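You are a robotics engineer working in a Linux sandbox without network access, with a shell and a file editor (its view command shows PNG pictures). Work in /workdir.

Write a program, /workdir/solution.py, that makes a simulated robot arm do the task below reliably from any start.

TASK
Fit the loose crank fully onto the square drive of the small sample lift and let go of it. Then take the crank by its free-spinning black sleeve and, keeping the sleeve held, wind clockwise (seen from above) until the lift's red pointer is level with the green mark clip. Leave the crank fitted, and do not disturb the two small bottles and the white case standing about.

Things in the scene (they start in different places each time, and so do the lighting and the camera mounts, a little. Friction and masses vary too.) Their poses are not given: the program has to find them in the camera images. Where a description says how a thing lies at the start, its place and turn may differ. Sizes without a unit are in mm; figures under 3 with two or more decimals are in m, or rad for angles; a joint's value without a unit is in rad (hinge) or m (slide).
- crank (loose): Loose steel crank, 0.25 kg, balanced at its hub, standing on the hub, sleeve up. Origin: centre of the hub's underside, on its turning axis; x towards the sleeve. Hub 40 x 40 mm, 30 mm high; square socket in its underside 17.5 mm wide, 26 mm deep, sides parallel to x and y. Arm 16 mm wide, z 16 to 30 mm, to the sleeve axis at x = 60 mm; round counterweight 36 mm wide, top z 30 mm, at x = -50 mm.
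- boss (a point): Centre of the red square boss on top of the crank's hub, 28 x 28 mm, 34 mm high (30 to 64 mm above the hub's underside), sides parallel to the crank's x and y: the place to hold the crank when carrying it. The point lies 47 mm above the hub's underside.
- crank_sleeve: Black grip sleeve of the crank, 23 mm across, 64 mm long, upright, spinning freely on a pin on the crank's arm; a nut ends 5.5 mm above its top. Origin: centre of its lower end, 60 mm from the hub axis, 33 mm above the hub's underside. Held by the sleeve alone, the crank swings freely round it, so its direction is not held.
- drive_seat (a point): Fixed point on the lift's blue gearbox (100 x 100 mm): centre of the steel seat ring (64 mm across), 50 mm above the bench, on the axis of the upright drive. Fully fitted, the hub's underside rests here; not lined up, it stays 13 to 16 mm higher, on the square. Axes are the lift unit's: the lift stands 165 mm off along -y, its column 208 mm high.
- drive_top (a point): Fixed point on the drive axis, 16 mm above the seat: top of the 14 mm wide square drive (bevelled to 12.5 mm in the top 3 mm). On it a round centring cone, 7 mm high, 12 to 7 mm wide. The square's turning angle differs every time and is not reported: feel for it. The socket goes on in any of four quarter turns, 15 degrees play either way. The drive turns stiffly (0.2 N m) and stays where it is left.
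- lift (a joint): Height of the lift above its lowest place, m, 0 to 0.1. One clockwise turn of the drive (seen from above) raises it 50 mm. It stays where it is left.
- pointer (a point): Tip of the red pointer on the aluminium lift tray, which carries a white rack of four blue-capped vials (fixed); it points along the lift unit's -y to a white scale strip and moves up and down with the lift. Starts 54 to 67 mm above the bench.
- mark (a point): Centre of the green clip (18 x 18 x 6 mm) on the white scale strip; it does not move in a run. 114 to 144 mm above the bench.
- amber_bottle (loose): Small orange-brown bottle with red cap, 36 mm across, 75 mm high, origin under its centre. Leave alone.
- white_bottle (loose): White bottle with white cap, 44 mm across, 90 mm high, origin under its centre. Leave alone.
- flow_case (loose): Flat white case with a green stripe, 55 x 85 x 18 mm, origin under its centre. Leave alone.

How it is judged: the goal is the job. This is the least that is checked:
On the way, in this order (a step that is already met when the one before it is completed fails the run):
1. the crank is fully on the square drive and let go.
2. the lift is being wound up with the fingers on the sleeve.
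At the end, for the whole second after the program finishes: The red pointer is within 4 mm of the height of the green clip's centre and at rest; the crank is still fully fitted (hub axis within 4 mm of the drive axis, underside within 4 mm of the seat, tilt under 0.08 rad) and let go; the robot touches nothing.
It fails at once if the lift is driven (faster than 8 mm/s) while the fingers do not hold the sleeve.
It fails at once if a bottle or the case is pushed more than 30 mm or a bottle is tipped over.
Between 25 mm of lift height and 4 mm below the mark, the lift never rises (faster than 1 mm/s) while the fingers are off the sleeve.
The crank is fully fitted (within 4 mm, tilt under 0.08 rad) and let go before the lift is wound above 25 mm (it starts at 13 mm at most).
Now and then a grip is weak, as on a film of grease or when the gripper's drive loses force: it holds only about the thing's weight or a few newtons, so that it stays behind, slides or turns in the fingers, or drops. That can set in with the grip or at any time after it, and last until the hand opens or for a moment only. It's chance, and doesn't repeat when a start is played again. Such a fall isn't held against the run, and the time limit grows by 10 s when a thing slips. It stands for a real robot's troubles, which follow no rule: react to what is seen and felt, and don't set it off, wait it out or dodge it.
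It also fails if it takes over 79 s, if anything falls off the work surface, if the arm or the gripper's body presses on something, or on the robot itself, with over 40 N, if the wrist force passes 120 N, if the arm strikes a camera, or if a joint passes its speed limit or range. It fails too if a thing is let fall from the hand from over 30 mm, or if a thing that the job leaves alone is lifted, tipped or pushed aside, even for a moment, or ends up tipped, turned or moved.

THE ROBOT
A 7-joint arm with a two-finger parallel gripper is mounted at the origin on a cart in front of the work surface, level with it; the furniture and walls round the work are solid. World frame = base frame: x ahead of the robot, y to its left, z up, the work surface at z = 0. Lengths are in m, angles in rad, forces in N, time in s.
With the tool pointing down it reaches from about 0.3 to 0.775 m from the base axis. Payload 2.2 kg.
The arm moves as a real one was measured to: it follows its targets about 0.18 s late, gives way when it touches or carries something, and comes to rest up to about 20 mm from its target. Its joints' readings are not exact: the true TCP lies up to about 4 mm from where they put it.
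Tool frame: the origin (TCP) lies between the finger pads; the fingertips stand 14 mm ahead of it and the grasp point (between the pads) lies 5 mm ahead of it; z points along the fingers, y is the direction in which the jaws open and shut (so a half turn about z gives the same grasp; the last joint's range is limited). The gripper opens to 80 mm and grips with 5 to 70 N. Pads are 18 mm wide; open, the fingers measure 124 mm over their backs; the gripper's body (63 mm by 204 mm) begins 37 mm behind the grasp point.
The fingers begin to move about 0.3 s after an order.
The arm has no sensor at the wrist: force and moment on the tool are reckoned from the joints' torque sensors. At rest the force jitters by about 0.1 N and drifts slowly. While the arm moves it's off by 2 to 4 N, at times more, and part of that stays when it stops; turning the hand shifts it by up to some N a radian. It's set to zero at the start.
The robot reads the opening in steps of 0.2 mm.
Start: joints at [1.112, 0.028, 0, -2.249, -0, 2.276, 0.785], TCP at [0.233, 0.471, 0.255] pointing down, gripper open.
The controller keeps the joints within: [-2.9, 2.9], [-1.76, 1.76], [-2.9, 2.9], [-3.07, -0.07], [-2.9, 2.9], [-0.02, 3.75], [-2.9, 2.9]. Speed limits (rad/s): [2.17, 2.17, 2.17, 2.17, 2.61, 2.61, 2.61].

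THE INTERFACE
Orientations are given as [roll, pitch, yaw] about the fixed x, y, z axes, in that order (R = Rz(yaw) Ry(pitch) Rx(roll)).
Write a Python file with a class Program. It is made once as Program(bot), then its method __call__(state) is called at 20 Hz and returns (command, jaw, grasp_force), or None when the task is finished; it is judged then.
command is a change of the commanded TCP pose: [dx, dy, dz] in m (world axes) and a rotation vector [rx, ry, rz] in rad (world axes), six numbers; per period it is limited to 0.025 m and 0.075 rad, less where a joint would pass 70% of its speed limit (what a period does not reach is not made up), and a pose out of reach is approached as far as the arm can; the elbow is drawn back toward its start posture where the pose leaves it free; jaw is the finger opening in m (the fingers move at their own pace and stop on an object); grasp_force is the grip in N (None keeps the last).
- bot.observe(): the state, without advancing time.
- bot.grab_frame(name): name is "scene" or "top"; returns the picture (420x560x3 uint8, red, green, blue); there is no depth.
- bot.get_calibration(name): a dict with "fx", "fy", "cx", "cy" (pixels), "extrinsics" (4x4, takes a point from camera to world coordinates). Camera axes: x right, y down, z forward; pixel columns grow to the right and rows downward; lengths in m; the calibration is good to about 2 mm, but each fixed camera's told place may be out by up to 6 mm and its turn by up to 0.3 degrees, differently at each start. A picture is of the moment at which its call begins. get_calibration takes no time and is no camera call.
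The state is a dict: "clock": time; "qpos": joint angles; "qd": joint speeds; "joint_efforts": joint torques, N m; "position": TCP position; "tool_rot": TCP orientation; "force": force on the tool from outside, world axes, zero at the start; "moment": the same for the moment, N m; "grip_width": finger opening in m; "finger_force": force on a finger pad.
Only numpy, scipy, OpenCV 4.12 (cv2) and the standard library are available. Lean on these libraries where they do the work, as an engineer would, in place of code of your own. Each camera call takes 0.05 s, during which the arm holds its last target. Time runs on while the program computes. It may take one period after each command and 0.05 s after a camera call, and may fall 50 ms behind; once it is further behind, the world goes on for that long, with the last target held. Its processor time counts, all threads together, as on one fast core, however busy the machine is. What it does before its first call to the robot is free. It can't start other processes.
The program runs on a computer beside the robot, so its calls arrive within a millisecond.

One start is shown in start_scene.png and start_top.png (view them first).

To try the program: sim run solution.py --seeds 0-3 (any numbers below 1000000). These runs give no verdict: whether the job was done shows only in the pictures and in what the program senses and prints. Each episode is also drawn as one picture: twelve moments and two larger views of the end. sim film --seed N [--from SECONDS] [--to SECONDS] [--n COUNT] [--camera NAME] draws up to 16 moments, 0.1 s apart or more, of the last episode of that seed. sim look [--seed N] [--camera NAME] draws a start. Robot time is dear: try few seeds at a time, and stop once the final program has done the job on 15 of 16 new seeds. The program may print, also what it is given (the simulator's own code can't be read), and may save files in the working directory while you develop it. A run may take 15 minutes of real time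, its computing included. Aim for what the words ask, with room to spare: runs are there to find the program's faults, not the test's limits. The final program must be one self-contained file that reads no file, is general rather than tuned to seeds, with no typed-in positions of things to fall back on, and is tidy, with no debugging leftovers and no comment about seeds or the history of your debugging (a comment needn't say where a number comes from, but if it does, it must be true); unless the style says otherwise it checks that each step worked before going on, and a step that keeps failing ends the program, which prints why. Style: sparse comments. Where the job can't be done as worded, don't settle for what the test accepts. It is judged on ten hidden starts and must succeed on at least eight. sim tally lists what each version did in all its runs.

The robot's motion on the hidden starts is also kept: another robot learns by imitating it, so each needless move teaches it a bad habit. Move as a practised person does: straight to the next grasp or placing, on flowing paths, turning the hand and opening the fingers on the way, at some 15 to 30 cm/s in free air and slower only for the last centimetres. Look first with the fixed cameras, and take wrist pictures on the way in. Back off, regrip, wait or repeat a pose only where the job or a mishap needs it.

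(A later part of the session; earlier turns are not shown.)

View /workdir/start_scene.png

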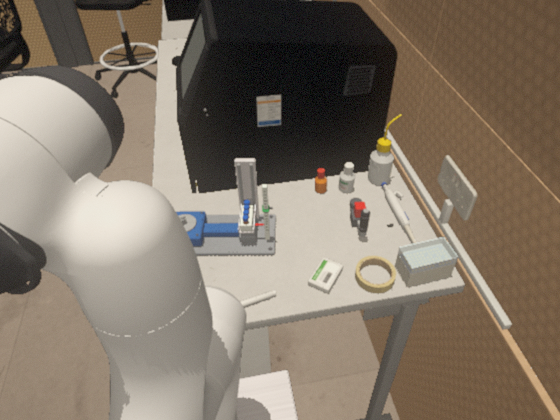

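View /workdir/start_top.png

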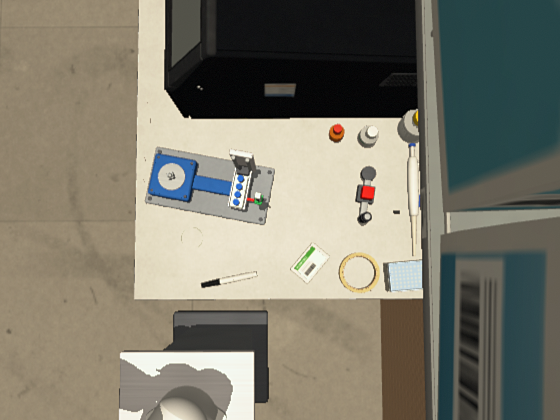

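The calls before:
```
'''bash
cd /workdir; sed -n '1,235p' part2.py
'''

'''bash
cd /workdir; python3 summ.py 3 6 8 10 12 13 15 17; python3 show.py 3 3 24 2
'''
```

```text


# ---------------------------------------------------------------- moving

def hand_rotation(pose):
    return Rotation.from_euler("xyz", [np.pi, 0, pose[3]])


def raised(pose, z):
    return np.array([pose[0], pose[1], z, pose[3]])


def jacobian(joints):
    frame, origin, axes, origins = np.eye(3), np.zeros(3), [], []
    for (length, offset, twist), angle in zip(LINKS, joints):
        origin = origin + length * frame[:, 0]
        frame = frame @ Rotation.from_euler("XZ", [twist * np.pi / 2, angle]).as_matrix()
        origin = origin + offset * frame[:, 2]
        axes.append(frame[:, 2])
        origins.append(origin)
    return np.vstack([np.cross(axes, origin + 0.21 * frame[:, 2] - np.array(origins)).T, np.transpose(axes)])


class Servo:
    """Turns wanted hand poses into commands, and works off the arm's sag and friction."""

    def __init__(self, state):
        self.shift = np.zeros(3)        # camera world minus robot world
        self.seen_shift = np.zeros(3)
        self.bias, self.slip = np.array([0, 0, 0.003, 0, 0, 0]), np.zeros(7)
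        self.motion, self.spurt, self.load = np.zeros(6), np.zeros(6), 0.0
        self.stiff = np.ones(6)         # 0 for an axis that is left to give way
        self.pose, self.clock = np.array([0, 0, 0, state["tool_rot"][2]]), -np.inf
        self.sense(state)
        self.wanted = self.pose.copy()
        self.times, self.history = [self.clock], [self.wanted.copy()]
        self.sent = np.array(state["position"]), self.rotation

    def sense(self, state):
        self.joints = state["qpos"]
        self.rotation = Rotation.from_euler("xyz", state["tool_rot"])
        self.place = state["position"] + self.rotation.apply([0, 0, 0.005])
        yaw = self.pose[3] + wrap(state["tool_rot"][2] - self.pose[3])
        pose = np.array([*(self.place + self.shift), yaw])
        self.step = np.clip(state["clock"] - self.clock, PERIOD, 1e3)
        self.velocity = (pose - self.pose) / self.step
        self.pose, self.clock = pose, state["clock"]

    def command(self):
        self.shift += np.clip(self.seen_shift - self.shift, -0.001, 0.001)
        goal = self.wanted - [*self.shift, 0]
        self.times, self.history = self.times[-10:] + [self.clock], self.history[-10:] + [goal]
        due = np.array([np.interp(self.clock - LAG, self.times, column) for column in np.transpose(self.history)])
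        error = np.r_[due[:3] - self.place, (hand_rotation(due) * self.rotation.inv()).as_rotvec()] * self.stiff
        pace = np.linalg.norm((goal - due) * [1, 1, 1, 0.1]) / LAG
        rate = np.repeat([2.5, 1.5], 3) / (1 + (pace / 0.07) ** 2)
        limit = np.repeat([0.025, 0.1], 3)
        self.bias = np.clip(self.bias + rate * error * PERIOD, -limit, limit)
        last = self.history[-2]
        motion = np.r_[goal[:3] - last[:3], (hand_rotation(goal) * hand_rotation(last).inv()).as_rotvec()] / self.step
        self.spurt += 0.5 * (((motion - self.motion) / self.step).clip(-1.5, 1.5) - self.spurt)
        self.motion = motion
        jac = jacobian(self.joints)
        self.slip += 0.5 * (np.tanh(np.linalg.pinv(jac) @ (motion + 3 * error) / 0.02) - self.slip)
        extra = self.bias + 0.2 * error + 0.005 * self.spurt + jac @ (STICTION * self.slip)
        rotation = Rotation.from_rotvec(extra[3:]) * hand_rotation(goal)
        position = goal[:3] + extra[:3] + [0, 0, self.load] - hand_rotation(goal).apply([0, 0, 0.005])
        move, turn = position - self.sent[0], (rotation * self.sent[1].inv()).as_rotvec()
        move *= min(1, 0.024 / (np.linalg.norm(move) + 1e-9))
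        turn *= min(1, 0.072 / (np.linalg.norm(turn) + 1e-9))
        self.sent = self.sent[0] + move, Rotation.from_rotvec(turn) * self.sent[1]
        return np.r_[move, turn]


class Slipped(Exception):
    pass


class Program:
    def __init__(self, bot):
        cv2.setNumThreads(1)
        self.bot = bot
        self.top, self.scene = Camera(bot.get_calibration("top")), Camera(bot.get_calibration("scene"))
        self.state = bot.observe()
        self.arm = Servo(self.state)
        self.jaw, self.force = 0.08, GRIP_FORCE
        self.held_widths, self.weak = None, False
        self.steps = self.job()

    def __call__(self, state):
        self.state = state
        self.arm.sense(state)
        try:
            next(self.steps)
        except StopIteration:
            return None
        except Failure as failure:
            print("Stopped:", failure)
            return None
        return self.arm.command(), self.jaw, self.force

    def job(self):
        self.survey()
        yield
        yield from self.persist(self.fit_crank, self.recover_crank, "the crank")
        yield from self.let_go(BOSS_OPENING)
        yield from self.persist(self.wind_to_mark, self.recover_sleeve, "the sleeve")
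        yield from self.let_go(SLEEVE_OPENING)
        yield from self.follow([raised(self.arm.wanted, SLEEVE_GRIP_Z + 0.06)], 0.18, 0.4)
        yield from self.pause(LAG)

    def persist(self, step, recover, thing):
        for _ in range(4):
            try:
                return (yield from step())
            except Slipped:
                print(f"Lost hold of {thing} at {self.arm.clock:.1f} s.")
                yield from recover()
        raise Failure(f"{thing} cannot be held")

    # ------------------------------------------------------------ small moves

    def tick(self):
        """Let one period pass, minding the grip."""
        before = self.state["finger_force"]
        yield
        if self.held_widths:
            if not self.held_widths[0] < self.state["grip_width"] < self.held_widths[1]:
                self.held_widths = None
                raise Slipped
            if max(before, self.state["finger_force"]) < 0.6 * GRIP_FORCE:
                self.weak, self.force = True, FULL_FORCE

    def pause(self, seconds):
        end = self.arm.clock + seconds
        while self.arm.clock < end - 1e-6:
            yield from self.tick()

    def until(self, done, seconds):
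        end = self.arm.clock + seconds
        while not done():
            if self.arm.clock >= end:
                return False
            yield from self.tick()
        return True

    def follow(self, path, speeds, ease, sight_below=(), stop=lambda: False):
        """Move along a path; on its last descent, sight the wrist once at each height of `sight_below`."""
        poses = timed(np.vstack([self.arm.wanted, path]), np.asarray(speeds), ease)
        heights = list(sight_below)
        k = 0
        while k < len(poses) - 1 and not stop():
            k = min(k + int(round(min(self.arm.step, 2 * PERIOD) / FINE_STEP)), len(poses) - 1)
            self.arm.wanted = poses[k].copy()
            distance = np.linalg.norm(self.arm.pose[:2] - poses[-1, :2])
            if heights and self.arm.pose[2] < heights[0] and distance < (0.08 if heights[1:] else 0.02):
                heights.pop(0)
                self.sight_wrist()
            yield from self.tick()

    def arrive(self, tolerance, seconds):
        return (yield from self.until(lambda: np.all(abs(self.arm.pose - self.arm.wanted)[:3] < tolerance), seconds))

    def sight_wrist(self):
        """Tie the top camera to the arm by the dark cap on the wrist."""
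        image = self.bot.grab_frame("top")
        cap = self.arm.place - self.arm.rotation.apply([0, 0, CAP_HEIGHT]) + CAP_ASIDE * jacobian(self.arm.joints)[3:, 5]
        seen, contrast = fit_disc(self.top, np.log(image[..., 1] + np.float32(30)), cap, CAP_RADIUS, 0.018)
        if contrast > 0.25:
            self.arm.seen_shift = seen - cap

    def close_on(self, widths):
        self.jaw, self.force, self.weak = 0.0, GRIP_FORCE, False
        yield from self.pause(0.3)
        last = np.inf
        for _ in range(25):
            now = self.state["grip_width"]
            if abs(now - last) < 0.0003 and (self.state["finger_force"] > 2 or now < 0.01):
                break
            last = now
            yield from self.tick()
        if not widths[0] < self.state["grip_width"] < widths[1]:
            raise Slipped
        self.held_widths = widths

    def let_go(self, opening):
        self.held_widths, self.jaw, self.arm.load = None, opening, 0.0
        self.arm.wanted = self.arm.pose.copy()
        enough = max(opening - 0.008, min(opening - 0.001, self.state["grip_width"] + 0.004))
        if not (yield from self.until(lambda: self.state["grip_width"] > enough, 2.0)):
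            raise Failure("the fingers do not open")
        self.arm.stiff[:] = 1

    # ------------------------------------------------------------ the job's steps

    def survey(self):
        top_image = self.bot.grab_frame("top")
        scene_images = [self.bot.grab_frame("scene") for _ in range(3)]
        self.foot, self.lift_yaw = find_lift(self.top, top_image)
        crank = find_crank(self.top, top_image)
        if crank is None:
            raise Failure("the crank is not in sight")
        self.gauge = Gauge(self.scene, scene_images, self.foot, self.lift_yaw)
        self.obstacles = things = Obstacles()
        for part in LIFT_PARTS:
            things.add_box(self.foot, self.lift_yaw, part)
        things.add_mask(find_machine(self.top, top_image), 0.6)
        for place in find_wash_bottle(self.scene, scene_images[0]):
            things.add_post(place, 0.040, 0.208)
        for place in find_amber_bottle(self.top, top_image):
            things.add_post(place, 0.019, 0.055)
            things.add_post(place, 0.011, 0.075)
        known = Obstacles(things)
        known.add_box(*crank, (-0.068, 0.072, -0.02, 0.02, 0.112))
        for place in find_white_bottle(self.top, top_image, known):
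            things.add_post(place, 0.023, 0.075)
            things.add_post(place, 0.014, 0.090)
        wound = Obstacles(things)
        wound.add_box(self.foot, self.lift_yaw, RAISED_RACK)
        self.winding_yaw, room = plan_winding(wound, self.foot, crank[1])
        if room < -0.004:
            raise Failure("there is no room for the hand to wind")
        self.crank = crank

    def on_drive(self):
        return self.crank[0][2] > 0.03 and np.linalg.norm(self.crank[0][:2] - self.foot[:2]) < 0.01

    def fit_crank(self):
        yield from self.reach_boss()
        if not self.on_drive():
            yield from self.grip_boss()
            yield from self.carry()
            if (yield from self.insert()):
                return
        for _ in range(3):
```

```text
3 @0.0 reach_bos@0.2 grip_boss@4.5 carry@5.2 let_go@5.7 reach_bos@6.2 grip_boss@7.6 carry@8.2 insert@11.1 feel_seat@16.8 insert@18.6 feel_seat@23.9 let_go@25.6 take_slee@26.1 wind@28.6 let_go@34.8 follow@35.4 pause@36.1 @36.4 end 36.4
   weak (5.3, 28.090169727802277) (5.65, 12.834304422140121) 8 12.834304422140121
   turn -21  top 74.5 end 66.1 axis-foot [0.1 0.9] circ-foot [-1.7  2.9] r 59.7 yaw -40 z 130.4..132.7
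6 @0.0 reach_bos@0.2 grip_boss@5.0 carry@5.6 insert@9.8 feel_seat@12.2 let_go@13.7 take_slee@14.1 wind@16.5 let_go@21.7 follow@22.3 pause@23.1 @23.3 end 23.3
   turn -5  top 62.2 end 61.9 axis-foot [0.8 1.1] circ-foot [-0.3  2.3] r 59.5 yaw 70 z 130.5..133.2
8 @0.0 reach_bos@0.2 grip_boss@4.7 carry@5.3 insert@8.3 let_go@10.7 take_slee@11.2 wind@13.6 let_go@18.4 follow@18.9 pause@19.7 @19.9 end 19.9
   turn 0  top 57.3 end 50.0 axis-foot [-0.2  0.6] circ-foot [ 2.1 -1.1] r 59.4 yaw -46 z 127.5..130.5
10 @0.0 reach_bos@0.2 grip_boss@4.8 carry@5.4 insert@9.8 let_go@13.2 take_slee@13.7 wind@16.0 let_go@20.7 follow@21.3 pause@22.1 @22.3 end 22.3
   turn -11  top 61.0 end 51.6 axis-foot [-1.4  7.1] circ-foot [-2.1  7.1] r 59.1 yaw 110 z 127.7..130.2
12 @0.0 reach_bos@0.2 grip_boss@5.0 carry@5.5 insert@9.6 let_go@11.1 take_slee@11.6 wind@13.9 let_go@18.9 follow@19.6 pause@20.3 @20.6 end 20.6
   turn -0  top 63.4 end 49.6 axis-foot [ 0.1 -0.9] circ-foot [-0.3 -0.4] r 59.6 yaw 110 z 131.0..132.9
13 @0.0 reach_bos@0.2 grip_boss@4.8 carry@5.4 insert@8.7 let_go@9.9 take_slee@10.4 wind@12.8 let_go@17.9 follow@18.4 pause@19.2 @19.4 end 19.4
   turn -0  top 64.2 end 49.8 axis-foot [ 0.5 -0.6] circ-foot [ 0.4 -0.2] r 59.1 yaw 80 z 128.0..130.6
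15 @0.0 reach_bos@0.3 grip_boss@5.0 carry@5.6 insert@9.6 let_go@10.8 take_slee@11.3 wind@13.9 let_go@18.6 follow@19.2 pause@19.9 @20.2 end 20.2
   turn -0  top 65.0 end 50.0 axis-foot [-0.3 -1.4] circ-foot [-1.1 -2.9] r 59.5 yaw 35 z 131.2..133.3
17 @0.0 reach_bos@0.3 grip_boss@4.8 carry@5.5 insert@9.5 let_go@10.9 take_slee@11.4 wind@13.8 let_go@18.6 follow@19.2 pause@19.9 @20.2 end 20.2
   turn -0  top 64.9 end 49.3 axis-foot [ 0.9 -0.7] circ-foot [ 1.2 -0.3] r 59.2 yaw 80 z 129.8..132.0
 3.00  405.4 -168.4  162.6  -27.2 |  23.9 -67.0 -16.6  -3.1 |b   -1   -2    2 |F -0.3 -2.5 -2.7 -0.09 |47.9  0 fit_cran/reach_bo/follow
 3.10  413.0 -196.7  158.7  -28.9 |  23.8 -65.8 -16.8  -1.6 |b   -1   -2    2 |F  0.0 -2.6 -1.9 -0.10 |47.9  0 fit_cran/reach_bo/follow
 3.20  419.8 -225.9  154.1  -30.0 |  23.7 -60.4 -17.5  -0.5 |b   -0   -2    2 |F  0.6 -2.5 -1.3 -0.06 |47.9  0 fit_cran/reach_bo/follow
 3.35  428.8 -267.7  146.0  -30.9 |  20.5 -39.6 -22.0   0.3 |b   -0   -2    2 |F -1.4 -3.6 -2.4 -0.13 |47.9  0 fit_cran/reach_bo/follow
 3.45  433.4 -287.7  139.7  -31.0 |  17.1 -23.7 -27.4   0.5 |b    0   -2    2 |F -1.8 -3.7 -1.4 -0.13 |47.9  0 fit_cran/reach_bo/follow
 3.55  439.1 -298.9  131.7  -30.9 |  11.5 -13.0 -32.1   0.4 |b    1   -2    1 |F -1.3 -3.3 -0.2 -0.12 |47.9  0 fit_cran/reach_bo/follow
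 3.65  443.9 -305.7  120.9  -30.8 |   6.7  -6.2 -33.4   0.2 |b    2   -3    1 |F -1.8 -3.9 -0.7 -0.16 |47.9  0 fit_cran/reach_bo/follow
 3.80  447.6 -310.7  101.7  -30.6 |   3.0  -1.2 -29.2   0.1 |b    2   -3    0 |F -1.2 -2.7 -1.5 -0.11 |47.9  0 fit_cran/reach_bo/follow
 3.90  448.5 -311.3   90.1  -30.6 |   2.1  -0.6 -25.5   0.1 |b    2   -3   -0 |F -1.1 -2.8 -1.0 -0.12 |47.9  0 fit_cran/reach_bo/follow
 4.00  448.8 -310.8   78.5  -30.6 |   1.9  -1.1 -20.7   0.0 |b    2   -3   -1 |F  0.3 -1.9 -1.2 -0.06 |47.9  0 fit_cran/reach_bo/follow
 4.10  448.5 -310.5   68.2  -30.5 |   2.1  -1.4 -15.9  -0.0 |b    2   -3   -1 |F -1.5 -2.5  0.2 -0.12 |47.9  0 fit_cran/reach_bo/follow
 4.20  448.4 -310.7   59.8  -30.6 |   2.2  -1.2 -11.2   0.0 |b    3   -3   -1 |F -0.8 -2.3 -0.1 -0.10 |47.9  0 fit_cran/reach_bo/follow
 4.30  448.7 -311.0   53.7  -30.6 |   1.9  -0.9  -6.4   0.1 |b    3   -4   -1 |F -1.1 -2.5 -0.2 -0.09 |47.9  0 fit_cran/reach_bo/follow
 4.40  449.2 -311.2   49.6  -30.7 |   1.4  -0.7  -2.6   0.1 |b    4   -4   -1 |F -2.3 -3.5  0.0 -0.16 |47.9  0 fit_cran/reach_bo/follow
 4.50  449.5 -310.9   47.2  -30.8 |   1.1  -1.0  -0.2   0.2 |b    4   -4   -1 |F -2.5 -3.7  0.6 -0.18 |47.9  0 fit_cran/reach_bo/follow
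 4.60  449.8 -310.5   46.3  -30.8 |   0.8  -1.4   0.7   0.3 |b    4   -4   -1 |F -2.5 -3.8  0.7 -0.19 |47.9  0 fit_cran/grip_bos/close_on
 4.70  450.2 -310.4   46.2  -30.9 |   0.4  -1.5   0.8   0.3 |b    4   -4   -1 |F -2.9 -3.4  0.6 -0.19 |47.9  0 fit_cran/grip_bos/close_on
 4.80  450.5 -310.8   46.2  -30.7 |   0.1  -1.1   0.8   0.1 |b    4   -4   -1 |F -3.0 -2.9  0.3 -0.17 |47.9  0 fit_cran/grip_bos/close_on
 4.90  450.5 -311.1   46.1  -30.4 |   0.1  -0.8   0.9  -0.2 |b    4   -4   -1 |F -3.1 -2.5  0.5 -0.15 |45.9  0 fit_cran/grip_bos/close_on
 5.00  450.3 -311.3   45.9  -30.2 |   0.3  -0.6   1.1  -0.4 |b    4   -4   -1 |F -3.1 -2.5 -0.1 -0.15 |37.2  0 fit_cran/grip_bos/close_on
 5.10  450.2 -311.3   45.6  -30.2 |   0.5  -0.6   1.4  -0.4 |b    4   -4   -1 |F -3.7 -1.8  6.3 -0.03 |27.7 50 fit_cran/grip_bos/close_on
 5.20  450.4 -311.6   45.6  -30.4 |   0.3  -0.3   1.5  -0.2 |b    4   -4   -1 |F -3.0 -1.4  2.8 -0.14 |27.7 50 fit_cran/carry/follow
 5.30  450.6 -312.0   45.7  -30.5 |   0.1   0.1   3.2  -0.1 |b    4   -4   -1 |F -2.4 -1.4 -0.8 -0.14 |27.9 28 fit_cran/carry/follow
 5.40  450.6 -312.1   45.7  -30.4 |  -0.0   0.2   2.9  -0.1 |b    4   -4   -0 |F -2.2 -1.9 -1.7 -0.11 |27.9 13 fit_cran/carry/follow
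 5.50  450.7 -312.1   45.7  -30.3 |  -0.1   0.2   1.7  -0.2 |b    4   -4    0 |F -2.4 -2.1 -0.8 -0.13 |27.9 13 fit_cran/carry/follow
 5.60  450.6 -312.1   45.7  -30.3 |  -0.0   0.2   1.3  -0.3 |b    4   -4    1 |F -2.2 -1.7  0.1 -0.12 |27.9 13 fit_cran/carry/follow
 5.70  450.6 -312.3   45.8  -30.3 |   0.0   0.0   0.0   0.0 |b    4   -4    2 |F -1.6 -1.6 -1.3 -0.10 |27.9 13 recover_/let_go/until
 5.80  450.6 -312.4   45.9  -30.4 |   0.0   0.1  -0.1   0.1 |b    4   -4    2 |F -1.4 -2.0 -0.8 -0.13 |27.9 13 recover_/let_go/until
 5.90  450.8 -312.4   45.8  -30.1 |  -0.2   0.1   0.0  -0.2 |b    4   -4    2 |F -1.7 -1.6 -0.2 -0.11 |27.9 13 recover_/let_go/until
 6.00  451.0 -312.4   45.7  -30.2 |  -0.4   0.1   0.1  -0.1 |b    4   -4    2 |F -1.7 -1.7 -0.1 -0.10 |27.9 13 recover_/let_go/until
 6.10  451.1 -312.2   45.6  -30.4 |  -0.6  -0.0   0.3   0.1 |b    4   -4    2 |F -1.3 -1.7 -1.1 -0.08 |34.0  0 recover_/let_go/until
 6.20  451.1 -312.2   45.4  -30.2 |  -0.6  -0.0   0.4  -0.1 |b    4   -4    2 |F -1.1 -1.7 -0.7 -0.09 |43.6  0 fit_cran/reach_bo/follow
 6.30  450.9 -312.5   45.3  -30.0 |  -0.4   0.2   1.0  -0.3 |b    4   -4    2 |F -0.8 -1.9 -0.3 -0.08 |47.4  0 fit_cran/reach_bo/follow
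 6.40  450.7 -312.8   45.1  -30.1 |  -0.2   0.6   3.8  -0.2 |b    3   -4    3 |F -0.8 -1.6 -0.5 -0.07 |47.9  0 fit_cran/reach_bo/follow
 6.50  450.6 -312.9   45.1  -30.3 |  -0.1   0.9  10.1   0.0 |b    3   -3    3 |F -0.8 -1.5 -0.3 -0.06 |47.9  0 fit_cran/reach_bo/follow
 6.60  451.1 -313.1   46.2  -30.4 |  -0.8   1.3  17.1   0.1 |b    3   -3    3 |F -0.8 -1.2 -0.7 -0.06 |47.9  0 fit_cran/reach_bo/follow
 6.70  452.8 -313.7   50.0  -30.4 |  -2.5   2.1  18.4   0.1 |b    3   -3    3 |F -1.0 -1.5 -1.2 -0.07 |47.9  0 fit_cran/reach_bo/follow
 6.80  454.2 -314.0   56.0  -30.3 |  -4.0   2.5  11.6  -0.0 |b    3   -3    5 |F -1.3 -2.0 -1.9 -0.11 |47.9  0 fit_cran/reach_bo/follow
 6.90  455.2 -314.2   62.2  -30.1 |  -5.0   2.7   0.1  -0.2 |b    1   -2    6 |F -1.5 -2.0 -1.9 -0.10 |47.9  0 fit_cran/reach_bo/follow
 7.00  455.3 -314.1   65.0  -30.2 |  -5.0   2.6  -9.2  -0.1 |b    1   -2    6 |F -1.6 -2.7 -1.1 -0.13 |47.9  0 fit_cran/reach_bo/follow
 7.10  452.7 -312.8   63.2  -30.3 |  -2.4   1.4 -12.3  -0.0 |b    0   -1    7 |F -0.9 -4.2 -0.8 -0.16 |47.9  0 fit_cran/reach_bo/follow
 7.20  449.4 -311.1   60.3  -30.3 |   0.8  -0.4 -12.3   0.0 |b    0   -1    6 |F -0.0 -3.8 -0.4 -0.11 |47.9  0 fit_cran/reach_bo/follow
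 7.30  448.6 -310.8   57.8  -30.2 |   1.6  -0.7 -10.7  -0.1 |b    0   -2    5 |F -0.4 -3.9 -0.6 -0.13 |47.9  0 fit_cran/reach_bo/follow
 7.40  449.1 -310.9   55.5  -30.2 |   1.1  -0.6  -8.5  -0.0 |b    1   -2    3 |F -1.0 -3.7 -0.4 -0.14 |47.9  0 fit_cran/reach_bo/follow
 7.50  449.5 -310.5   53.1  -30.3 |   0.7  -0.9  -6.1   0.0 |b    1   -2    2 |F -1.1 -4.1 -0.9 -0.18 |47.9  0 fit_cran/reach_bo/arrive
 7.60  449.5 -310.0   50.7  -30.3 |   0.7  -1.5  -3.7  -0.0 |b    1   -2    1 |F -0.5 -4.4 -0.6 -0.16 |47.9  0 fit_cran/grip_bos/close_on
 7.70  448.7 -309.6   48.7  -30.2 |   1.5  -1.9  -1.7  -0.1 |b    1   -2    1 |F -0.1 -3.8 -0.5 -0.12 |47.9  0 fit_cran/grip_bos/close_on
 7.80  448.1 -309.8   47.9  -30.1 |   2.1  -1.7  -0.9  -0.2 |b    1   -2    1 |F -0.0 -3.7 -0.9 -0.11 |47.9  0 fit_cran/grip_bos/close_on
 7.90  447.9 -310.1   47.9  -30.3 |   2.4  -1.4  -0.9  -0.0 |b    1   -2    1 |F  0.2 -3.7 -0.8 -0.11 |47.9  0 fit_cran/grip_bos/close_on
 8.00  447.8 -310.1   47.8  -30.4 |   2.4  -1.4  -0.8   0.1 |b    1   -2    1 |F  0.2 -3.5 -0.7 -0.10 |41.8  0 fit_cran/grip_bos/close_on
 8.10  447.9 -309.9   47.8  -30.2 |   2.3  -1.6  -0.8  -0.0 |b    1   -2    1 |F  0.1 -3.7 -0.9 -0.11 |32.2  0 fit_cran/grip_bos/close_on
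 8.20  447.9 -309.9   47.7  -30.1 |   2.3  -1.6  -0.7  -0.2 |b    1   -2    1 |F -0.5 -3.1  2.2 -0.13 |27.7 50 fit_cran/carry/follow
 8.30  448.0 -309.9   47.7  -30.1 |   2.3  -1.6  -0.1  -0.1 |b    2   -3    1 |F -0.6 -3.3  1.2 -0.12 |27.7 50 fit_cran/carry/follow
 8.40  448.1 -310.0   47.8  -30.3 |   2.1  -1.5   3.5   0.0 |b    2   -3    1 |F -0.1 -4.0 -2.2 -0.13 |27.7 50 fit_cran/carry/follow
 8.50  448.4 -310.2   48.0  -30.4 |   1.8  -1.3  12.1   0.1 |b    3   -3    1 |F -0.5 -3.7 -4.1 -0.13 |27.7 50 fit_cran/carry/follow
 8.60  449.1 -310.8   49.0  -30.3 |   0.9   0.2  23.8   0.0 |b    3   -3    1 |F -0.1 -3.3 -5.4 -0.10 |27.7 50 fit_cran/carry/follow
 8.70  449.5 -310.8   52.6  -30.3 |  -0.6   5.7  31.6   0.0 |b    3   -3    1 |F -0.5 -3.0 -6.4 -0.10 |27.7 50 fit_cran/carry/follow
 8.80  450.5 -310.5   60.7  -30.4 |  -4.2  18.8  29.9   0.1 |b    3   -4    1 |F -1.2 -2.7 -6.6 -0.10 |27.7 50 fit_cran/carry/follow
 8.90  452.4 -308.2   71.9  -30.5 | -10.0  37.0  20.7   0.2 |b    3   -3    2 |F -0.9 -3.7 -6.1 -0.12 |27.7 50 fit_cran/carry/follow
 9.00  453.7 -300.0   82.2  -30.6 | -15.3  52.2  10.6   0.3 |b    3   -3    2 |F  0.8 -5.3 -5.1 -0.11 |27.7 50 fit_cran/carry/follow
 9.10  452.3 -282.7   88.5  -30.6 | -17.2  58.8   4.2   0.3 |b    2   -3    2 |F  0.0 -5.0 -4.3 -0.13 |27.7 50 fit_cran/carry/follow
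 9.20  449.4 -258.9   91.2  -30.5 | -16.6  58.8   1.5   0.2 |b    2   -3    2 |F -1.5 -5.0 -4.1 -0.18 |27.7 50 fit_cran/carry/follow
 9.30  446.5 -232.8   91.5  -30.3 | -14.4  56.6   1.2   0.1 |b    2   -3    2 |F -1.3 -3.7 -3.8 -0.15 |27.7 50 fit_cran/carry/follow
 9.40  443.4 -206.7   90.7  -30.3 | -10.0  54.3   2.0  -0.0 |b    2   -3    2 |F -0.8 -4.8 -5.6 -0.17 |27.7 50 fit_cran/carry/follow
 9.50  441.0 -181.7   90.0  -30.2 |  -3.7  52.8   2.9  -0.0 |b    2   -3    2 |F -0.3 -4.9 -3.5 -0.16 |27.7 50 fit_cran/carry/follow
 9.60  440.2 -157.7   90.1  -30.3 |   3.5  51.0   5.1  -0.0 |b    2   -3    2 |F -1.0 -4.2 -4.3 -0.14 |27.7 50 fit_cran/carry/follow
 9.70  442.0 -134.4   91.2  -30.3 |  10.8  47.5  10.0  -0.0 |b    1   -3    2 |F -1.3 -4.5 -3.8 -0.16 |27.7 50 fit_cran/carry/follow
 9.80  446.6 -111.6   93.4  -30.3 |  17.7  42.4  16.3  -0.0 |b    1   -3    2 |F -1.1 -4.1 -4.6 -0.15 |27.7 50 fit_cran/carry/follow
 9.90  453.5  -90.6   97.9  -30.2 |  24.5  36.8  21.3  -0.1 |b    1   -3    2 |F -1.4 -4.4 -5.0 -0.18 |27.7 50 fit_cran/carry/follow
10.00  462.1  -71.9  105.4  -30.2 |  31.6  31.7  22.9  -0.1 |b    1   -3    2 |F -1.0 -3.4 -4.2 -0.13 |27.7 50 fit_cran/carry/follow
10.10  474.0  -56.0  115.5  -30.2 |  37.5  27.5  19.7  -0.1 |b    1   -3    3 |F -0.8 -2.7 -5.4 -0.12 |27.7 50 fit_cran/carry/follow
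10.20  487.0  -42.2  125.9  -30.2 |  43.1  23.8  12.4  -0.1 |b    1   -3    3 |F -1.2 -4.3 -5.0 -0.17 |27.7 50 fit_cran/carry/follow
10.30  500.6  -30.4  135.7  -30.2 |  46.7  19.6   3.4  -0.1 |b    1   -3    3 |F -1.9 -4.9 -4.7 -0.20 |27.7 50 fit_cran/carry/follow
10.45  521.4  -16.2  143.7  -30.2 |  42.2  11.7  -2.1  -0.1 |b    2   -3    2 |F -3.5 -2.6 -4.3 -0.20 |27.7 50 fit_cran/carry/follow
10.55  535.0  -10.5  144.1  -30.2 |  32.4   7.3  -1.5  -0.1 |b    3   -3    2 |F -2.4 -2.7 -4.7 -0.15 |27.7 50 fit_cran/carry/follow
10.65  548.7   -6.1  143.4  -30.3 |  19.4   3.1  -2.3  -0.0 |b    6   -3    1 |F -1.5 -2.7 -5.4 -0.15 |27.7 50 fit_cran/carry/follow
10.80  562.2   -3.2  140.6  -30.4 |   5.9   0.2  -4.3   0.1 |b    7   -3    2 |F -0.9 -3.6 -4.4 -0.15 |27.7 50 fit_cran/carry/follow
10.90  566.7   -3.1  138.2  -30.4 |   1.4   0.1  -5.5   0.1 |b    8   -3    2 |F -1.4 -3.1 -3.5 -0.15 |27.7 50 fit_cran/carry/follow
11.00  569.2   -3.7  136.1  -30.4 |  -1.1   0.7  -6.7   0.1 |b    8   -2    2 |F -1.1 -2.9 -3.4 -0.12 |27.7 50 fit_cran/carry/follow
11.10  569.6   -4.1  133.8  -30.4 |  -1.5   1.1  -8.0   0.1 |b    7   -2    2 |F -0.2 -3.1 -3.1 -0.12 |27.7 50 fit_cran/insert
11.20  568.4   -4.0  130.3  -30.4 |  -0.3   1.1  -8.2   0.1 |b    7   -2    2 |F  0.2 -3.1 -3.0 -0.09 |27.7 50 fit_cran/insert
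11.30  567.4   -3.6  126.0  -30.4 |   0.7   0.6  -7.4   0.1 |b    7   -2    2 |F -0.4 -3.8 -4.1 -0.12 |27.7 50 fit_cran/insert
11.40  567.3   -3.1  121.5  -30.3 |   0.8   0.1  -6.5   0.0 |b    8   -2    2 |F -0.7 -3.4 -4.0 -0.12 |27.7 50 fit_cran/insert
11.50  567.5   -2.9  117.2  -30.3 |   0.6  -0.1  -5.9   0.0 |b    8   -2    2 |F -1.3 -2.9 -4.7 -0.12 |27.7 50 fit_cran/insert
11.60  567.8   -3.0  113.4  -30.3 |   0.3   0.0  -3.9   0.0 |b    8   -2    2 |F -4.5 -3.0  8.8 -0.11 |27.7 50 fit_cran/insert
11.70  568.3   -2.9  113.4  -30.3 |  -0.1  -0.1  -5.3  -0.0 |b    8   -2    2 |F -4.6 -2.8  2.8 -0.11 |27.7 50 fit_cran/insert
11.80  568.3   -2.9  113.4  -30.3 |  -0.2  -0.1  -7.0  -0.0 |b    8   -2    2 |F -4.9 -2.6  2.6 -0.12 |27.7 50 fit_cran/insert
11.90  568.3   -2.8  113.4  -30.2 |  -0.2  -0.1  -8.5  -0.0 |b    8   -2    2 |F -5.2 -2.5  2.9 -0.11 |27.7 50 fit_cran/insert
12.00  568.3   -2.8  113.4  -30.2 |   0.1  -0.1  -9.8  -1.6 |b    8   -2    2 |F -5.5 -2.3  3.3 -0.10 |27.7 50 fit_cran/insert
12.10  568.4   -2.8  113.4  -30.3 |   0.3   0.7 -10.9  -4.8 |b    8   -2    2 |F -6.0 -1.9  3.6 -0.06 |27.7 50 fit_cran/insert
12.20  568.5   -2.7  113.4  -31.9 |  -0.5   1.4 -11.7  -6.3 |b    8   -2    2 |F -6.5 -1.7  4.6 -0.08 |27.7 50 fit_cran/insert
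12.30  568.5   -2.3  113.4  -34.6 |  -2.0   1.0 -11.9  -6.8 |b    8   -2    2 |F -6.2 -2.7  5.5 -0.10 |27.7 50 fit_cran/insert
12.40  568.8   -1.6  113.4  -37.5 |  -3.6  -0.8 -12.3  -6.9 |b    8   -2    2 |F -5.8 -3.4  5.0 -0.14 |27.7 50 fit_cran/insert
12.50  569.1   -1.1  113.4  -40.6 |  -3.6  -3.3 -13.4  -7.0 |b    8   -2    2 |F -6.0 -2.6  3.6 -0.15 |27.7 50 fit_cran/insert
12.60  569.2   -1.2  113.4  -43.7 |  -2.3  -4.5 -13.9  -7.1 |b    8   -2    2 |F -5.6 -1.2  4.7 -0.10 |27.7 50 fit_cran/insert
12.70  569.1   -1.5  113.3  -46.9 |  -0.3  -4.4 -14.5  -7.1 |b    8   -2    2 |F -6.8 -1.7  4.7 -0.14 |27.7 50 fit_cran/insert
12.80  569.1   -1.6  113.3  -50.0 |   1.3  -3.3 -14.8  -7.1 |b    8   -2    2 |F -7.5 -1.2  5.6 -0.14 |27.7 50 fit_cran/insert
12.90  569.1   -1.5  113.3  -53.1 |   2.0  -1.5 -15.2  -7.1 |b    8   -2    2 |F -6.9 -0.8  4.7 -0.14 |27.7 50 fit_cran/insert
13.00  569.1   -1.3  113.3  -56.3 |   1.4   0.1 -16.1  -7.1 |b    8   -2    2 |F -5.5 -2.0  3.6 -0.13 |27.7 50 fit_cran/insert
13.10  569.3   -1.0  113.3  -59.5 |  -0.4   0.9 -17.1  -7.1 |b    8   -2    2 |F -5.0 -2.0  4.2 -0.12 |27.7 50 fit_cran/insert
13.20  569.9   -0.5  113.3  -62.6 |  -2.9   0.3 -17.9  -7.0 |b    8   -2    2 |F -4.7 -2.7  4.2 -0.11 |27.7 50 fit_cran/insert
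13.30  570.7   -0.0  113.4  -65.8 |  -5.2  -1.5 -19.2  -7.0 |b    8   -2    2 |F -5.0 -2.7  3.1 -0.15 |27.7 50 fit_cran/insert
13.40  571.3    0.1  113.4  -69.0 |  -6.1  -3.5 -20.5  -7.0 |b    8   -2    2 |F -4.3 -2.3  3.9 -0.11 |27.7 50 fit_cran/insert
13.50  571.6   -0.1  113.3  -72.1 |  -5.5  -5.1 -20.2  -7.1 |b    8   -2    2 |F -4.2 -1.5  6.7 -0.11 |27.7 50 fit_cran/insert
13.60  571.6   -0.4  113.3  -75.2 |  -3.8  -5.6 -20.4  -7.1 |b    8   -2    2 |F -3.1 -0.7  4.8 -0.07 |27.7 50 fit_cran/insert
13.70  571.6   -0.7  113.3  -78.4 |  -1.9  -4.8 -20.2  -7.1 |b    8   -2    2 |F -2.5 -0.1  6.6 -0.04 |27.7 50 fit_cran/insert
13.80  571.6   -0.9  113.3  -81.5 |  -0.7  -3.1 -19.6  -7.1 |b    8   -2    2 |F -4.1 -0.2  7.4 -0.10 |27.7 50 fit_cran/insert
13.90  571.8   -1.0  113.3  -84.7 |  -0.8  -1.1 -19.2  -7.1 |b    8   -2    2 |F -4.6 -0.7  6.4 -0.10 |27.7 50 fit_cran/insert
14.00  572.1   -0.9  113.4  -87.8 |  -2.3   0.4 -19.0  -7.1 |b    8   -2    2 |F -3.8 -1.2  6.1 -0.08 |27.7 50 fit_cran/insert
14.10  572.1   -1.0  113.4  -91.0 |  -4.2   1.0 -19.4  -3.9 |b    8   -2    2 |F -3.9 -1.3  4.6 -0.09 |27.7 50 fit_cran/insert
14.20  572.1   -1.0  113.4  -94.0 |  -6.0   0.2 -20.0   2.2 |b    8   -2    2 |F -4.0 -1.6  4.9 -0.16 |27.7 50 fit_cran/insert
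14.30  572.2   -0.9  113.4  -94.1 |  -7.0  -1.5 -20.4   5.5 |b    8   -2    2 |F -4.5 -2.0  5.0 -0.11 |27.7 50 fit_cran/insert
14.40  572.3   -0.8  113.4  -92.5 |  -6.8  -3.5 -20.8   7.0 |b    8   -2    2 |F -4.1 -1.9  5.1 -0.10 |27.7 50 fit_cran/insert
14.50  572.3   -0.5  113.4  -89.8 |  -5.5  -5.2 -20.6   7.5 |b    8   -2    2 |F -5.0 -1.3  6.8 -0.13 |27.7 50 fit_cran/insert
14.60  572.2   -0.4  113.2  -86.7 |  -3.5  -5.5 -18.7   7.6 |b    8   -2    2 |F -7.0 -0.7 10.9 -0.18 |27.7 50 fit_cran/insert
14.70  572.4   -0.3  113.2  -83.6 |  -2.0  -4.6 -16.7   7.6 |b    8   -2    2 |F -8.8  0.2  9.9 -0.21 |27.7 50 fit_cran/insert
14.80  572.4   -0.1  113.4  -80.5 |  -1.3  -3.0 -15.5   7.6 |b    8   -2    2 |F -9.5 -1.3  8.1 -0.20 |27.7 50 fit_cran/insert
14.90  572.4    0.2  113.4  -77.3 |  -1.8  -1.4 -14.5   7.6 |b    8   -2    2 |F -9.8 -2.1  7.4 -0.20 |27.7 50 fit_cran/insert
15.00  572.3    0.5  113.4  -74.2 |  -3.3  -0.6 -13.7   7.7 |b    8   -2    2 |F -9.6 -3.0  7.2 -0.20 |27.7 50 fit_cran/insert
15.10  572.3    0.7  113.4  -71.1 |  -5.2  -0.9 -13.0   7.7 |b    8   -2    2 |F -10.5 -4.5  7.2 -0.22 |27.7 50 fit_cran/insert
15.20  572.1    0.9  113.5  -67.9 |  -6.6  -2.4 -12.1   7.7 |b    8   -2    2 |F -9.1 -4.2  7.7 -0.20 |27.7 50 fit_cran/insert
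15.30  571.9    1.0  113.5  -64.8 |  -6.8  -4.3 -11.5   7.7 |b    8   -2    2 |F -7.6 -3.3  6.4 -0.18 |27.7 50 fit_cran/insert
15.40  571.7    1.0  113.5  -61.6 |  -5.7  -6.0 -11.3   7.7 |b    8   -2    2 |F -6.6 -3.1  6.2 -0.15 |27.7 50 fit_cran/insert
15.50  571.7    0.9  113.5  -58.5 |  -4.0  -6.9 -11.0   7.7 |b    8   -2    2 |F -6.9 -2.4  6.3 -0.14 |27.7 50 fit_cran/insert
15.60  571.5    0.9  113.4  -55.3 |  -1.9  -6.5 -10.3   7.7 |b    8   -2    2 |F -6.7 -1.9  7.5 -0.16 |27.7 50 fit_cran/insert
15.70  571.3    1.0  113.4  -52.1 |  -0.4  -5.1  -9.2   7.6 |b    8   -2    2 |F -4.3 -1.8  7.6 -0.09 |27.7 50 fit_cran/insert
15.80  571.2    1.2  113.5  -49.0 |  -0.2  -3.3  -8.6   7.6 |b    8   -2    2 |F -3.3 -2.7  7.2 -0.06 |27.7 50 fit_cran/insert
15.90  571.1    1.4  113.5  -45.8 |  -1.2  -1.9  -8.3   7.6 |b    8   -2    2 |F -4.9 -3.5  6.4 -0.11 |27.7 50 fit_cran/insert
16.00  571.1    1.6  113.6  -42.7 |  -3.0  -1.5  -8.0   7.7 |b    8   -2    2 |F -5.1 -4.2  6.2 -0.12 |27.7 50 fit_cran/insert
16.10  571.0    1.7  113.6  -39.6 |  -4.8  -2.3  -8.3   7.7 |b    8   -2    2 |F -6.3 -4.6  5.2 -0.17 |27.7 50 fit_cran/insert
16.20  570.7    1.7  113.6  -36.4 |  -5.5  -4.1  -8.7   7.7 |b    8   -2    2 |F -5.4 -4.1  5.0 -0.16 |27.7 50 fit_cran/insert
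16.30  570.4    1.7  113.6  -33.3 |  -5.0  -5.9  -8.7   7.7 |b    8   -2    2 |F -5.2 -3.1  6.0 -0.17 |27.7 50 fit_cran/insert
16.40  570.3    1.6  113.5  -30.1 |  -3.5  -7.2  -8.4   7.7 |b    8   -2    2 |F -5.6 -2.7  6.4 -0.18 |27.7 50 fit_cran/insert
16.50  570.1    1.4  113.6  -26.9 |  -1.5  -7.4  -8.2   7.7 |b    8   -2    2 |F -6.3 -1.7  6.0 -0.17 |27.7 50 fit_cran/insert
16.60  569.9    1.4  113.5  -23.8 |   0.5  -6.4  -8.7   7.6 |b    8   -2    2 |F -6.1 -0.8  4.4 -0.15 |27.7 50 fit_cran/insert
16.70  569.7    1.4  113.6  -20.6 |   1.4  -4.6  -9.3   7.6 |b    8   -2    2 |F -6.4 -1.5  4.2 -0.17 |27.7 50 fit_cran/insert
16.80  569.7    1.5  113.6  -17.4 |   0.0  -0.1  -0.0  -1.6 |b    8   -2    2 |F -7.8 -2.4  2.8 -0.22 |27.7 50 fit_cran/feel_sea/let_go
16.90  569.5    1.7  113.7  -16.1 |   0.2  -0.3  -0.1  -2.9 |b    8   -2    2 |F -6.4 -4.1  1.2 -0.15 |27.7 50 fit_cran/feel_sea/let_go
17.00  569.5    1.6  113.6  -17.2 |   0.2  -0.2  -0.1  -1.9 |b    8   -2    2 |F -5.9 -2.8  1.8 -0.15 |27.7 50 fit_cran/feel_sea/let_go
17.10  569.7    1.5  113.7  -17.7 |   0.0  -0.1  -0.2  -1.3 |b    8   -2    2 |F -0.9 -2.9 -2.5 -0.13 |29.5  0 fit_cran/feel_sea/let_go
17.20  570.3    0.6  114.2  -18.0 |  -0.6   0.8  -4.2  -1.0 |b    8   -2    2 |F -1.5 -2.0 -2.3 -0.20 |30.9  0 fit_cran/feel_sea/until
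17.30  570.6   -0.6  114.2  -18.4 |  -0.9   2.0  -7.9  -0.7 |b    7   -1    2 |F -1.4 -1.7 -0.9 -0.08 |31.1  1 fit_cran/feel_sea/until
17.40  571.2   -0.5  113.7  -19.0 |  -1.5   1.9 -10.1  -0.0 |b    7   -1    2 |F -2.9 -1.5  1.8 -0.07 |31.1  2 fit_cran/feel_sea/until
17.50  571.4   -0.3  112.9  -19.2 |  -1.7   1.7 -11.2   0.2 |b    7   -1    2 |F -3.2 -2.3  3.5 -0.08 |31.1  3 fit_cran/feel_sea/until
17.60  571.4   -0.2  112.5  -19.2 |  -1.7   1.7 -12.0   0.2 |b    6   -0    2 |F -2.9 -2.6  4.4 -0.07 |31.1  3 fit_cran/feel_sea/until
17.70  571.2   -0.1  112.0  -19.2 |  -1.5   1.5 -12.7   0.1 |b    6    0    2 |F -2.7 -2.6  4.5 -0.07 |31.1  3 fit_cran/feel_sea/until
17.80  570.7    0.1  110.7  -19.1 |  -1.0   1.3 -12.5   0.1 |b    6    0    2 |F -2.1 -2.7  4.3 -0.06 |31.1  3 fit_cran/feel_sea/until
17.90  569.8    0.7  108.4  -19.1 |  -0.0   0.8 -12.0   0.1 |b    6    1    2 |F -1.2 -2.5  2.8 -0.05 |31.1  2 fit_cran/feel_sea/until
18.00  569.1    0.8  105.9  -19.1 |   0.6   0.6 -10.5   0.1 |b    6    1    2 |F -2.3 -2.9  5.2 -0.03 |31.1  3 fit_cran/feel_sea/until
18.10  569.5    0.6  105.2  -19.2 |   0.2   0.8 -10.2   0.2 |b    6    1    2 |F -3.7 -3.1  6.3 -0.04 |31.1  4 fit_cran/feel_sea/until
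18.20  569.6    0.6  105.2  -19.3 |   0.1   0.8 -10.3   0.3 |b    6    1    2 |F -3.5 -3.6  6.7 -0.04 |31.1  4 fit_cran/feel_sea/until
18.30  569.6    0.6  105.2  -19.4 |  -1.5  -3.6   2.0   0.3 |b    6    1    2 |F -3.3 -3.8  7.1 -0.03 |31.1  4 fit_cran/feel_sea/close_on
18.40  569.8    0.1  105.7  -19.4 |  -1.7  -3.1   1.5   0.4 |b    6    1    2 |F -0.6 -2.8  0.1 -0.07 |31.1  3 fit_cran/feel_sea/close_on
18.50  569.8    0.0  105.7  -19.4 |  -1.7  -3.0   1.5   0.4 |b    6    1    2 |F -0.9 -3.3 -0.1 -0.08 |31.1  3 fit_cran/feel_sea/close_on
18.60  569.8   -0.3  105.7  -19.3 |  -1.7  -2.7   1.5   0.3 |b    5    0    2 |F -2.0 -2.3  1.4 -0.08 |29.7 48 fit_cran/feel_sea/close_on
18.70  569.8   -0.5  105.7  -19.2 |  -1.7  -2.5  -2.1   0.2 |b    5   -0    2 |F -1.8 -1.4  1.3 -0.08 |29.5 48 fit_cran/insert
18.80  569.8   -0.7  105.7  -19.1 |  -1.7  -2.3  -5.7   0.1 |b    4   -1    2 |F -1.4 -1.0  1.6 -0.04 |29.5 48 fit_cran/insert
18.90  569.7   -1.1  105.6  -19.0 |  -1.6  -1.9  -9.2   0.0 |b    4   -1    2 |F -1.6 -0.7  2.9 -0.03 |29.5 48 fit_cran/insert
19.00  569.6   -1.3  105.5  -19.1 |  -1.5  -1.7 -12.1   0.0 |b    4   -2    2 |F -1.8 -0.6  4.6 -0.02 |29.5 48 fit_cran/insert
19.10  569.5   -1.2  105.4  -19.1 |  -1.4  -1.8 -14.2   0.1 |b    3   -2    2 |F -2.1 -0.7  6.4 -0.02 |29.5 48 fit_cran/insert
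19.20  569.5   -1.3  105.3  -19.1 |  -1.1  -1.6 -15.2  -1.5 |b    3   -2    2 |F -3.1 -0.6  8.6 -0.02 |29.5 48 fit_cran/insert
19.30  569.5   -1.4  105.3  -19.2 |  -0.9  -0.8 -15.4  -4.6 |b    3   -2    2 |F -3.9 -0.5 10.0 -0.01 |29.5 48 fit_cran/insert
19.40  569.5   -1.6  105.2  -20.3 |  -1.5   0.3 -14.5  -6.6 |b    3   -2    2 |F -5.8 -1.4 12.2  0.04 |29.5 48 fit_cran/insert
19.50  569.6   -1.8  105.4  -22.8 |  -3.0   0.6 -14.2  -7.2 |b    3   -2    2 |F -5.9 -2.1 10.4  0.04 |29.5 48 fit_cran/insert
19.60  569.4   -1.8  105.4  -25.8 |  -4.3  -0.7 -14.5  -7.4 |b    3   -2    2 |F -5.5 -2.7  9.2  0.01 |29.5 48 fit_cran/insert
19.70  569.2   -1.6  105.4  -28.9 |  -3.8  -2.8 -14.8  -7.5 |b    3   -2    2 |F -4.3 -1.6 10.1  0.09 |29.5 49 fit_cran/insert
19.80  569.1   -1.7  105.4  -31.9 |  -2.3  -4.0 -14.5  -7.6 |b    3   -2    2 |F -5.0 -0.7 10.7  0.15 |29.5 49 fit_cran/insert
19.90  569.2   -1.7  105.4  -34.9 |  -0.3  -4.2 -13.7  -7.8 |b    3   -2    2 |F -3.9  0.1 12.2  0.29 |29.7 49 fit_cran/insert
20.00  569.2   -1.8  105.4  -37.9 |   1.3  -3.1 -12.7  -7.9 |b    3   -2    2 |F -4.4  1.3 12.4  0.29 |29.7 49 fit_cran/insert
20.10  569.2   -1.7  105.4  -41.0 |   1.9  -1.3 -12.4  -7.9 |b    3   -2    2 |F -4.8 -0.1 10.1  0.22 |29.7 49 fit_cran/insert
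20.20  569.2   -1.6  105.5  -44.2 |   1.3   0.4 -12.9  -7.9 |b    3   -2    2 |F -4.8 -1.6  9.2  0.18 |29.7 49 fit_cran/insert
20.30  569.2   -1.5  105.5  -47.4 |  -0.3   1.4 -14.6  -7.9 |b    3   -2    2 |F -5.2 -2.1  6.0  0.13 |29.7 49 fit_cran/insert
20.40  569.2   -1.4  105.5  -50.6 |  -2.3   1.2 -16.8  -7.8 |b    3   -2    2 |F -4.8 -2.1  6.4  0.15 |29.5 49 fit_cran/insert
20.50  569.2   -1.3  105.4  -53.8 |  -3.7  -0.2 -18.6  -7.8 |b    3   -2    2 |F -4.2 -2.1  6.6  0.17 |29.7 49 fit_cran/insert
20.60  569.2   -1.4  105.3  -56.9 |  -4.1  -2.0 -18.9  -7.8 |b    3   -2    2 |F -4.4 -2.2 10.0  0.17 |29.7 49 fit_cran/insert
20.70  569.3   -1.5  105.3  -60.0 |  -3.2  -3.7 -18.8  -7.8 |b    3   -2    2 |F -5.0 -1.5 10.4  0.16 |29.7 49 fit_cran/insert
20.80  569.3   -1.6  105.4  -63.2 |  -1.5  -4.4 -19.7  -7.9 |b    3   -2    2 |F -4.5 -1.2  7.7  0.15 |29.7 49 fit_cran/insert
20.90  569.3   -1.7  105.4  -66.3 |   0.4  -3.9 -20.6  -7.9 |b    3   -2    2 |F -3.4 -1.0  8.4  0.19 |29.7 49 fit_cran/insert
21.00  569.3   -1.7  105.4  -69.4 |   1.6  -2.4 -21.4  -7.9 |b    3   -2    2 |F -2.9 -0.7  8.6  0.21 |29.5 49 fit_cran/insert
21.10  569.4   -1.6  105.4  -72.6 |   1.6  -0.5 -21.9  -7.9 |b    3   -2    2 |F -3.8 -1.6  9.2  0.18 |29.5 49 fit_cran/insert
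21.20  569.5   -1.6  105.4  -75.8 |   0.4   1.0 -21.9  -7.9 |b    3   -2    2 |F -4.1 -2.1 10.4  0.20 |29.7 49 fit_cran/insert
21.30  569.6   -1.4  105.4  -78.9 |  -1.6   1.4 -21.7  -4.7 |b    3   -2    2 |F -4.5 -3.5 10.7  0.19 |29.7 49 fit_cran/insert
21.40  569.6   -1.4  105.4  -81.9 |  -3.5   0.6 -22.2   1.5 |b    3   -2    2 |F -3.8 -4.7  9.1  0.13 |29.5 49 fit_cran/insert
21.50  569.7   -1.2  105.4  -82.1 |  -4.5  -1.2 -22.6   4.8 |b    3   -2    2 |F -4.0 -4.4  9.4  0.14 |29.5 48 fit_cran/insert
21.60  569.6   -1.0  105.2  -80.6 |  -4.1  -3.3 -22.4   6.4 |b    3   -2    2 |F -4.5 -3.9 10.4  0.02 |29.5 48 fit_cran/insert
21.70  569.4   -0.5  105.0  -78.0 |  -2.6  -5.2 -22.2   7.0 |b    3   -2    2 |F -3.8 -3.7 10.1 -0.02 |29.5 48 fit_cran/insert
21.80  569.3   -0.4  104.8  -75.1 |  -0.6  -5.5 -20.6   7.2 |b    3   -2    2 |F -3.4 -2.2 14.8 -0.04 |29.5 48 fit_cran/insert
21.90  569.6   -0.3  104.8  -72.0 |   0.8  -4.6 -18.6   7.3 |b    3   -2    2 |F -4.3 -1.8 14.3 -0.07 |29.5 48 fit_cran/insert
22.00  570.0   -0.3  104.9  -68.9 |   1.1  -2.8 -17.7   7.4 |b    3   -2    2 |F -4.7 -2.0 11.3 -0.09 |29.5 48 fit_cran/insert
22.10  570.3   -0.3  105.0  -65.8 |   0.3  -0.9 -18.3   7.4 |b    3   -2    2 |F -4.1 -2.2  8.5 -0.11 |29.5 48 fit_cran/insert
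22.20  570.2   -0.1  104.9  -62.7 |  -1.3   0.0 -19.0   7.5 |b    3   -2    2 |F -3.1 -3.4  8.9 -0.13 |29.5 48 fit_cran/insert
22.30  570.4    0.0  104.9  -59.6 |  -3.4  -0.2 -19.9   7.5 |b    3   -2    2 |F -2.5 -2.8  8.4 -0.09 |29.5 47 fit_cran/insert
22.40  570.4    0.4  104.8  -56.5 |  -4.9  -1.8 -19.4   7.6 |b    3   -2    2 |F -7.0 -2.8 12.8 -0.20 |29.5 48 fit_cran/insert
22.50  570.0    0.3  104.8  -53.5 |  -4.9  -3.6 -17.6   7.7 |b    3   -2    2 |F -7.1 -2.9 13.3 -0.20 |29.5 48 fit_cran/insert
22.60  569.5   -0.0  104.9  -50.3 |  -3.6  -5.1 -16.5   7.7 |b    3   -2    2 |F -6.2 -2.4 12.3 -0.18 |29.5 48 fit_cran/insert
22.70  569.5   -0.5  105.1  -47.1 |  -1.7  -5.5 -15.7   7.6 |b    3   -2    2 |F -7.9 -1.3 12.5 -0.19 |29.5 48 fit_cran/insert
22.80  569.3   -0.9  105.1  -44.0 |   0.3  -4.7 -14.3   7.7 |b    3   -2    2 |F -7.9 -0.3 12.9 -0.20 |29.5 48 fit_cran/insert
22.90  569.1   -1.0  105.1  -40.9 |   1.8  -3.1 -13.4   7.7 |b    3   -2    2 |F -7.2 -0.5 12.2 -0.24 |29.5 47 fit_cran/insert
23.00  569.0   -0.9  105.2  -37.9 |   2.0  -1.2 -12.5   7.9 |b    3   -2    2 |F -6.0 -1.4 11.6 -0.26 |29.5 47 fit_cran/insert
23.10  569.0   -0.9  105.2  -34.8 |   0.9   0.3 -12.5   7.9 |b    3   -2    2 |F -5.5 -2.0  9.6 -0.26 |29.5 47 fit_cran/insert
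23.20  568.9   -0.8  105.2  -31.7 |  -0.9   0.9 -13.3   8.0 |b    3   -2    2 |F -5.4 -1.4  8.6 -0.22 |29.5 47 fit_cran/insert
23.30  568.8   -0.8  105.2  -28.6 |  -2.6   0.2 -14.0   8.0 |b    3   -2    2 |F -4.0 -1.7  8.7 -0.21 |29.5 47 fit_cran/insert
23.40  568.7   -0.9  105.2  -25.4 |  -3.5  -1.5 -14.7   8.0 |b    3   -2    2 |F -4.0 -3.0  8.4 -0.28 |29.5 47 fit_cran/insert
23.50  568.5   -1.0  105.1  -22.3 |  -3.1  -3.3 -15.5   8.0 |b    3   -2    2 |F -3.2 -1.8  8.6 -0.25 |29.5 47 fit_cran/insert
23.60  568.4   -1.1  105.1  -19.1 |  -1.7  -4.5 -16.4   8.0 |b    3   -2    2 |F -3.2 -1.1  7.9 -0.28 |29.5 47 fit_cran/insert
23.70  568.4   -1.3  105.2  -16.0 |   0.3  -4.6 -18.1   8.0 |b    3   -2    2 |F -3.3  0.5  6.9 -0.25 |29.5 47 fit_cran/insert
23.80  568.4   -1.4  105.1  -12.8 |   2.0  -3.6 -19.0   8.0 |b    3   -2    2 |F -4.7  0.4  8.6 -0.26 |29.5 47 fit_cran/insert
23.90  568.4   -1.4  105.1   -9.6 |   2.7  -1.8 -19.2   8.0 |b    3   -2    2 |F -5.6 -0.0 10.1 -0.27 |29.5 47 fit_cran/insert
24.00  568.4   -1.4  105.1   -6.5 |  -0.0  -0.0  -0.0  -1.6 |b    3   -2    2 |F -5.7 -0.5 10.5 -0.27 |29.5 47 fit_cran/feel_sea/let_go
```

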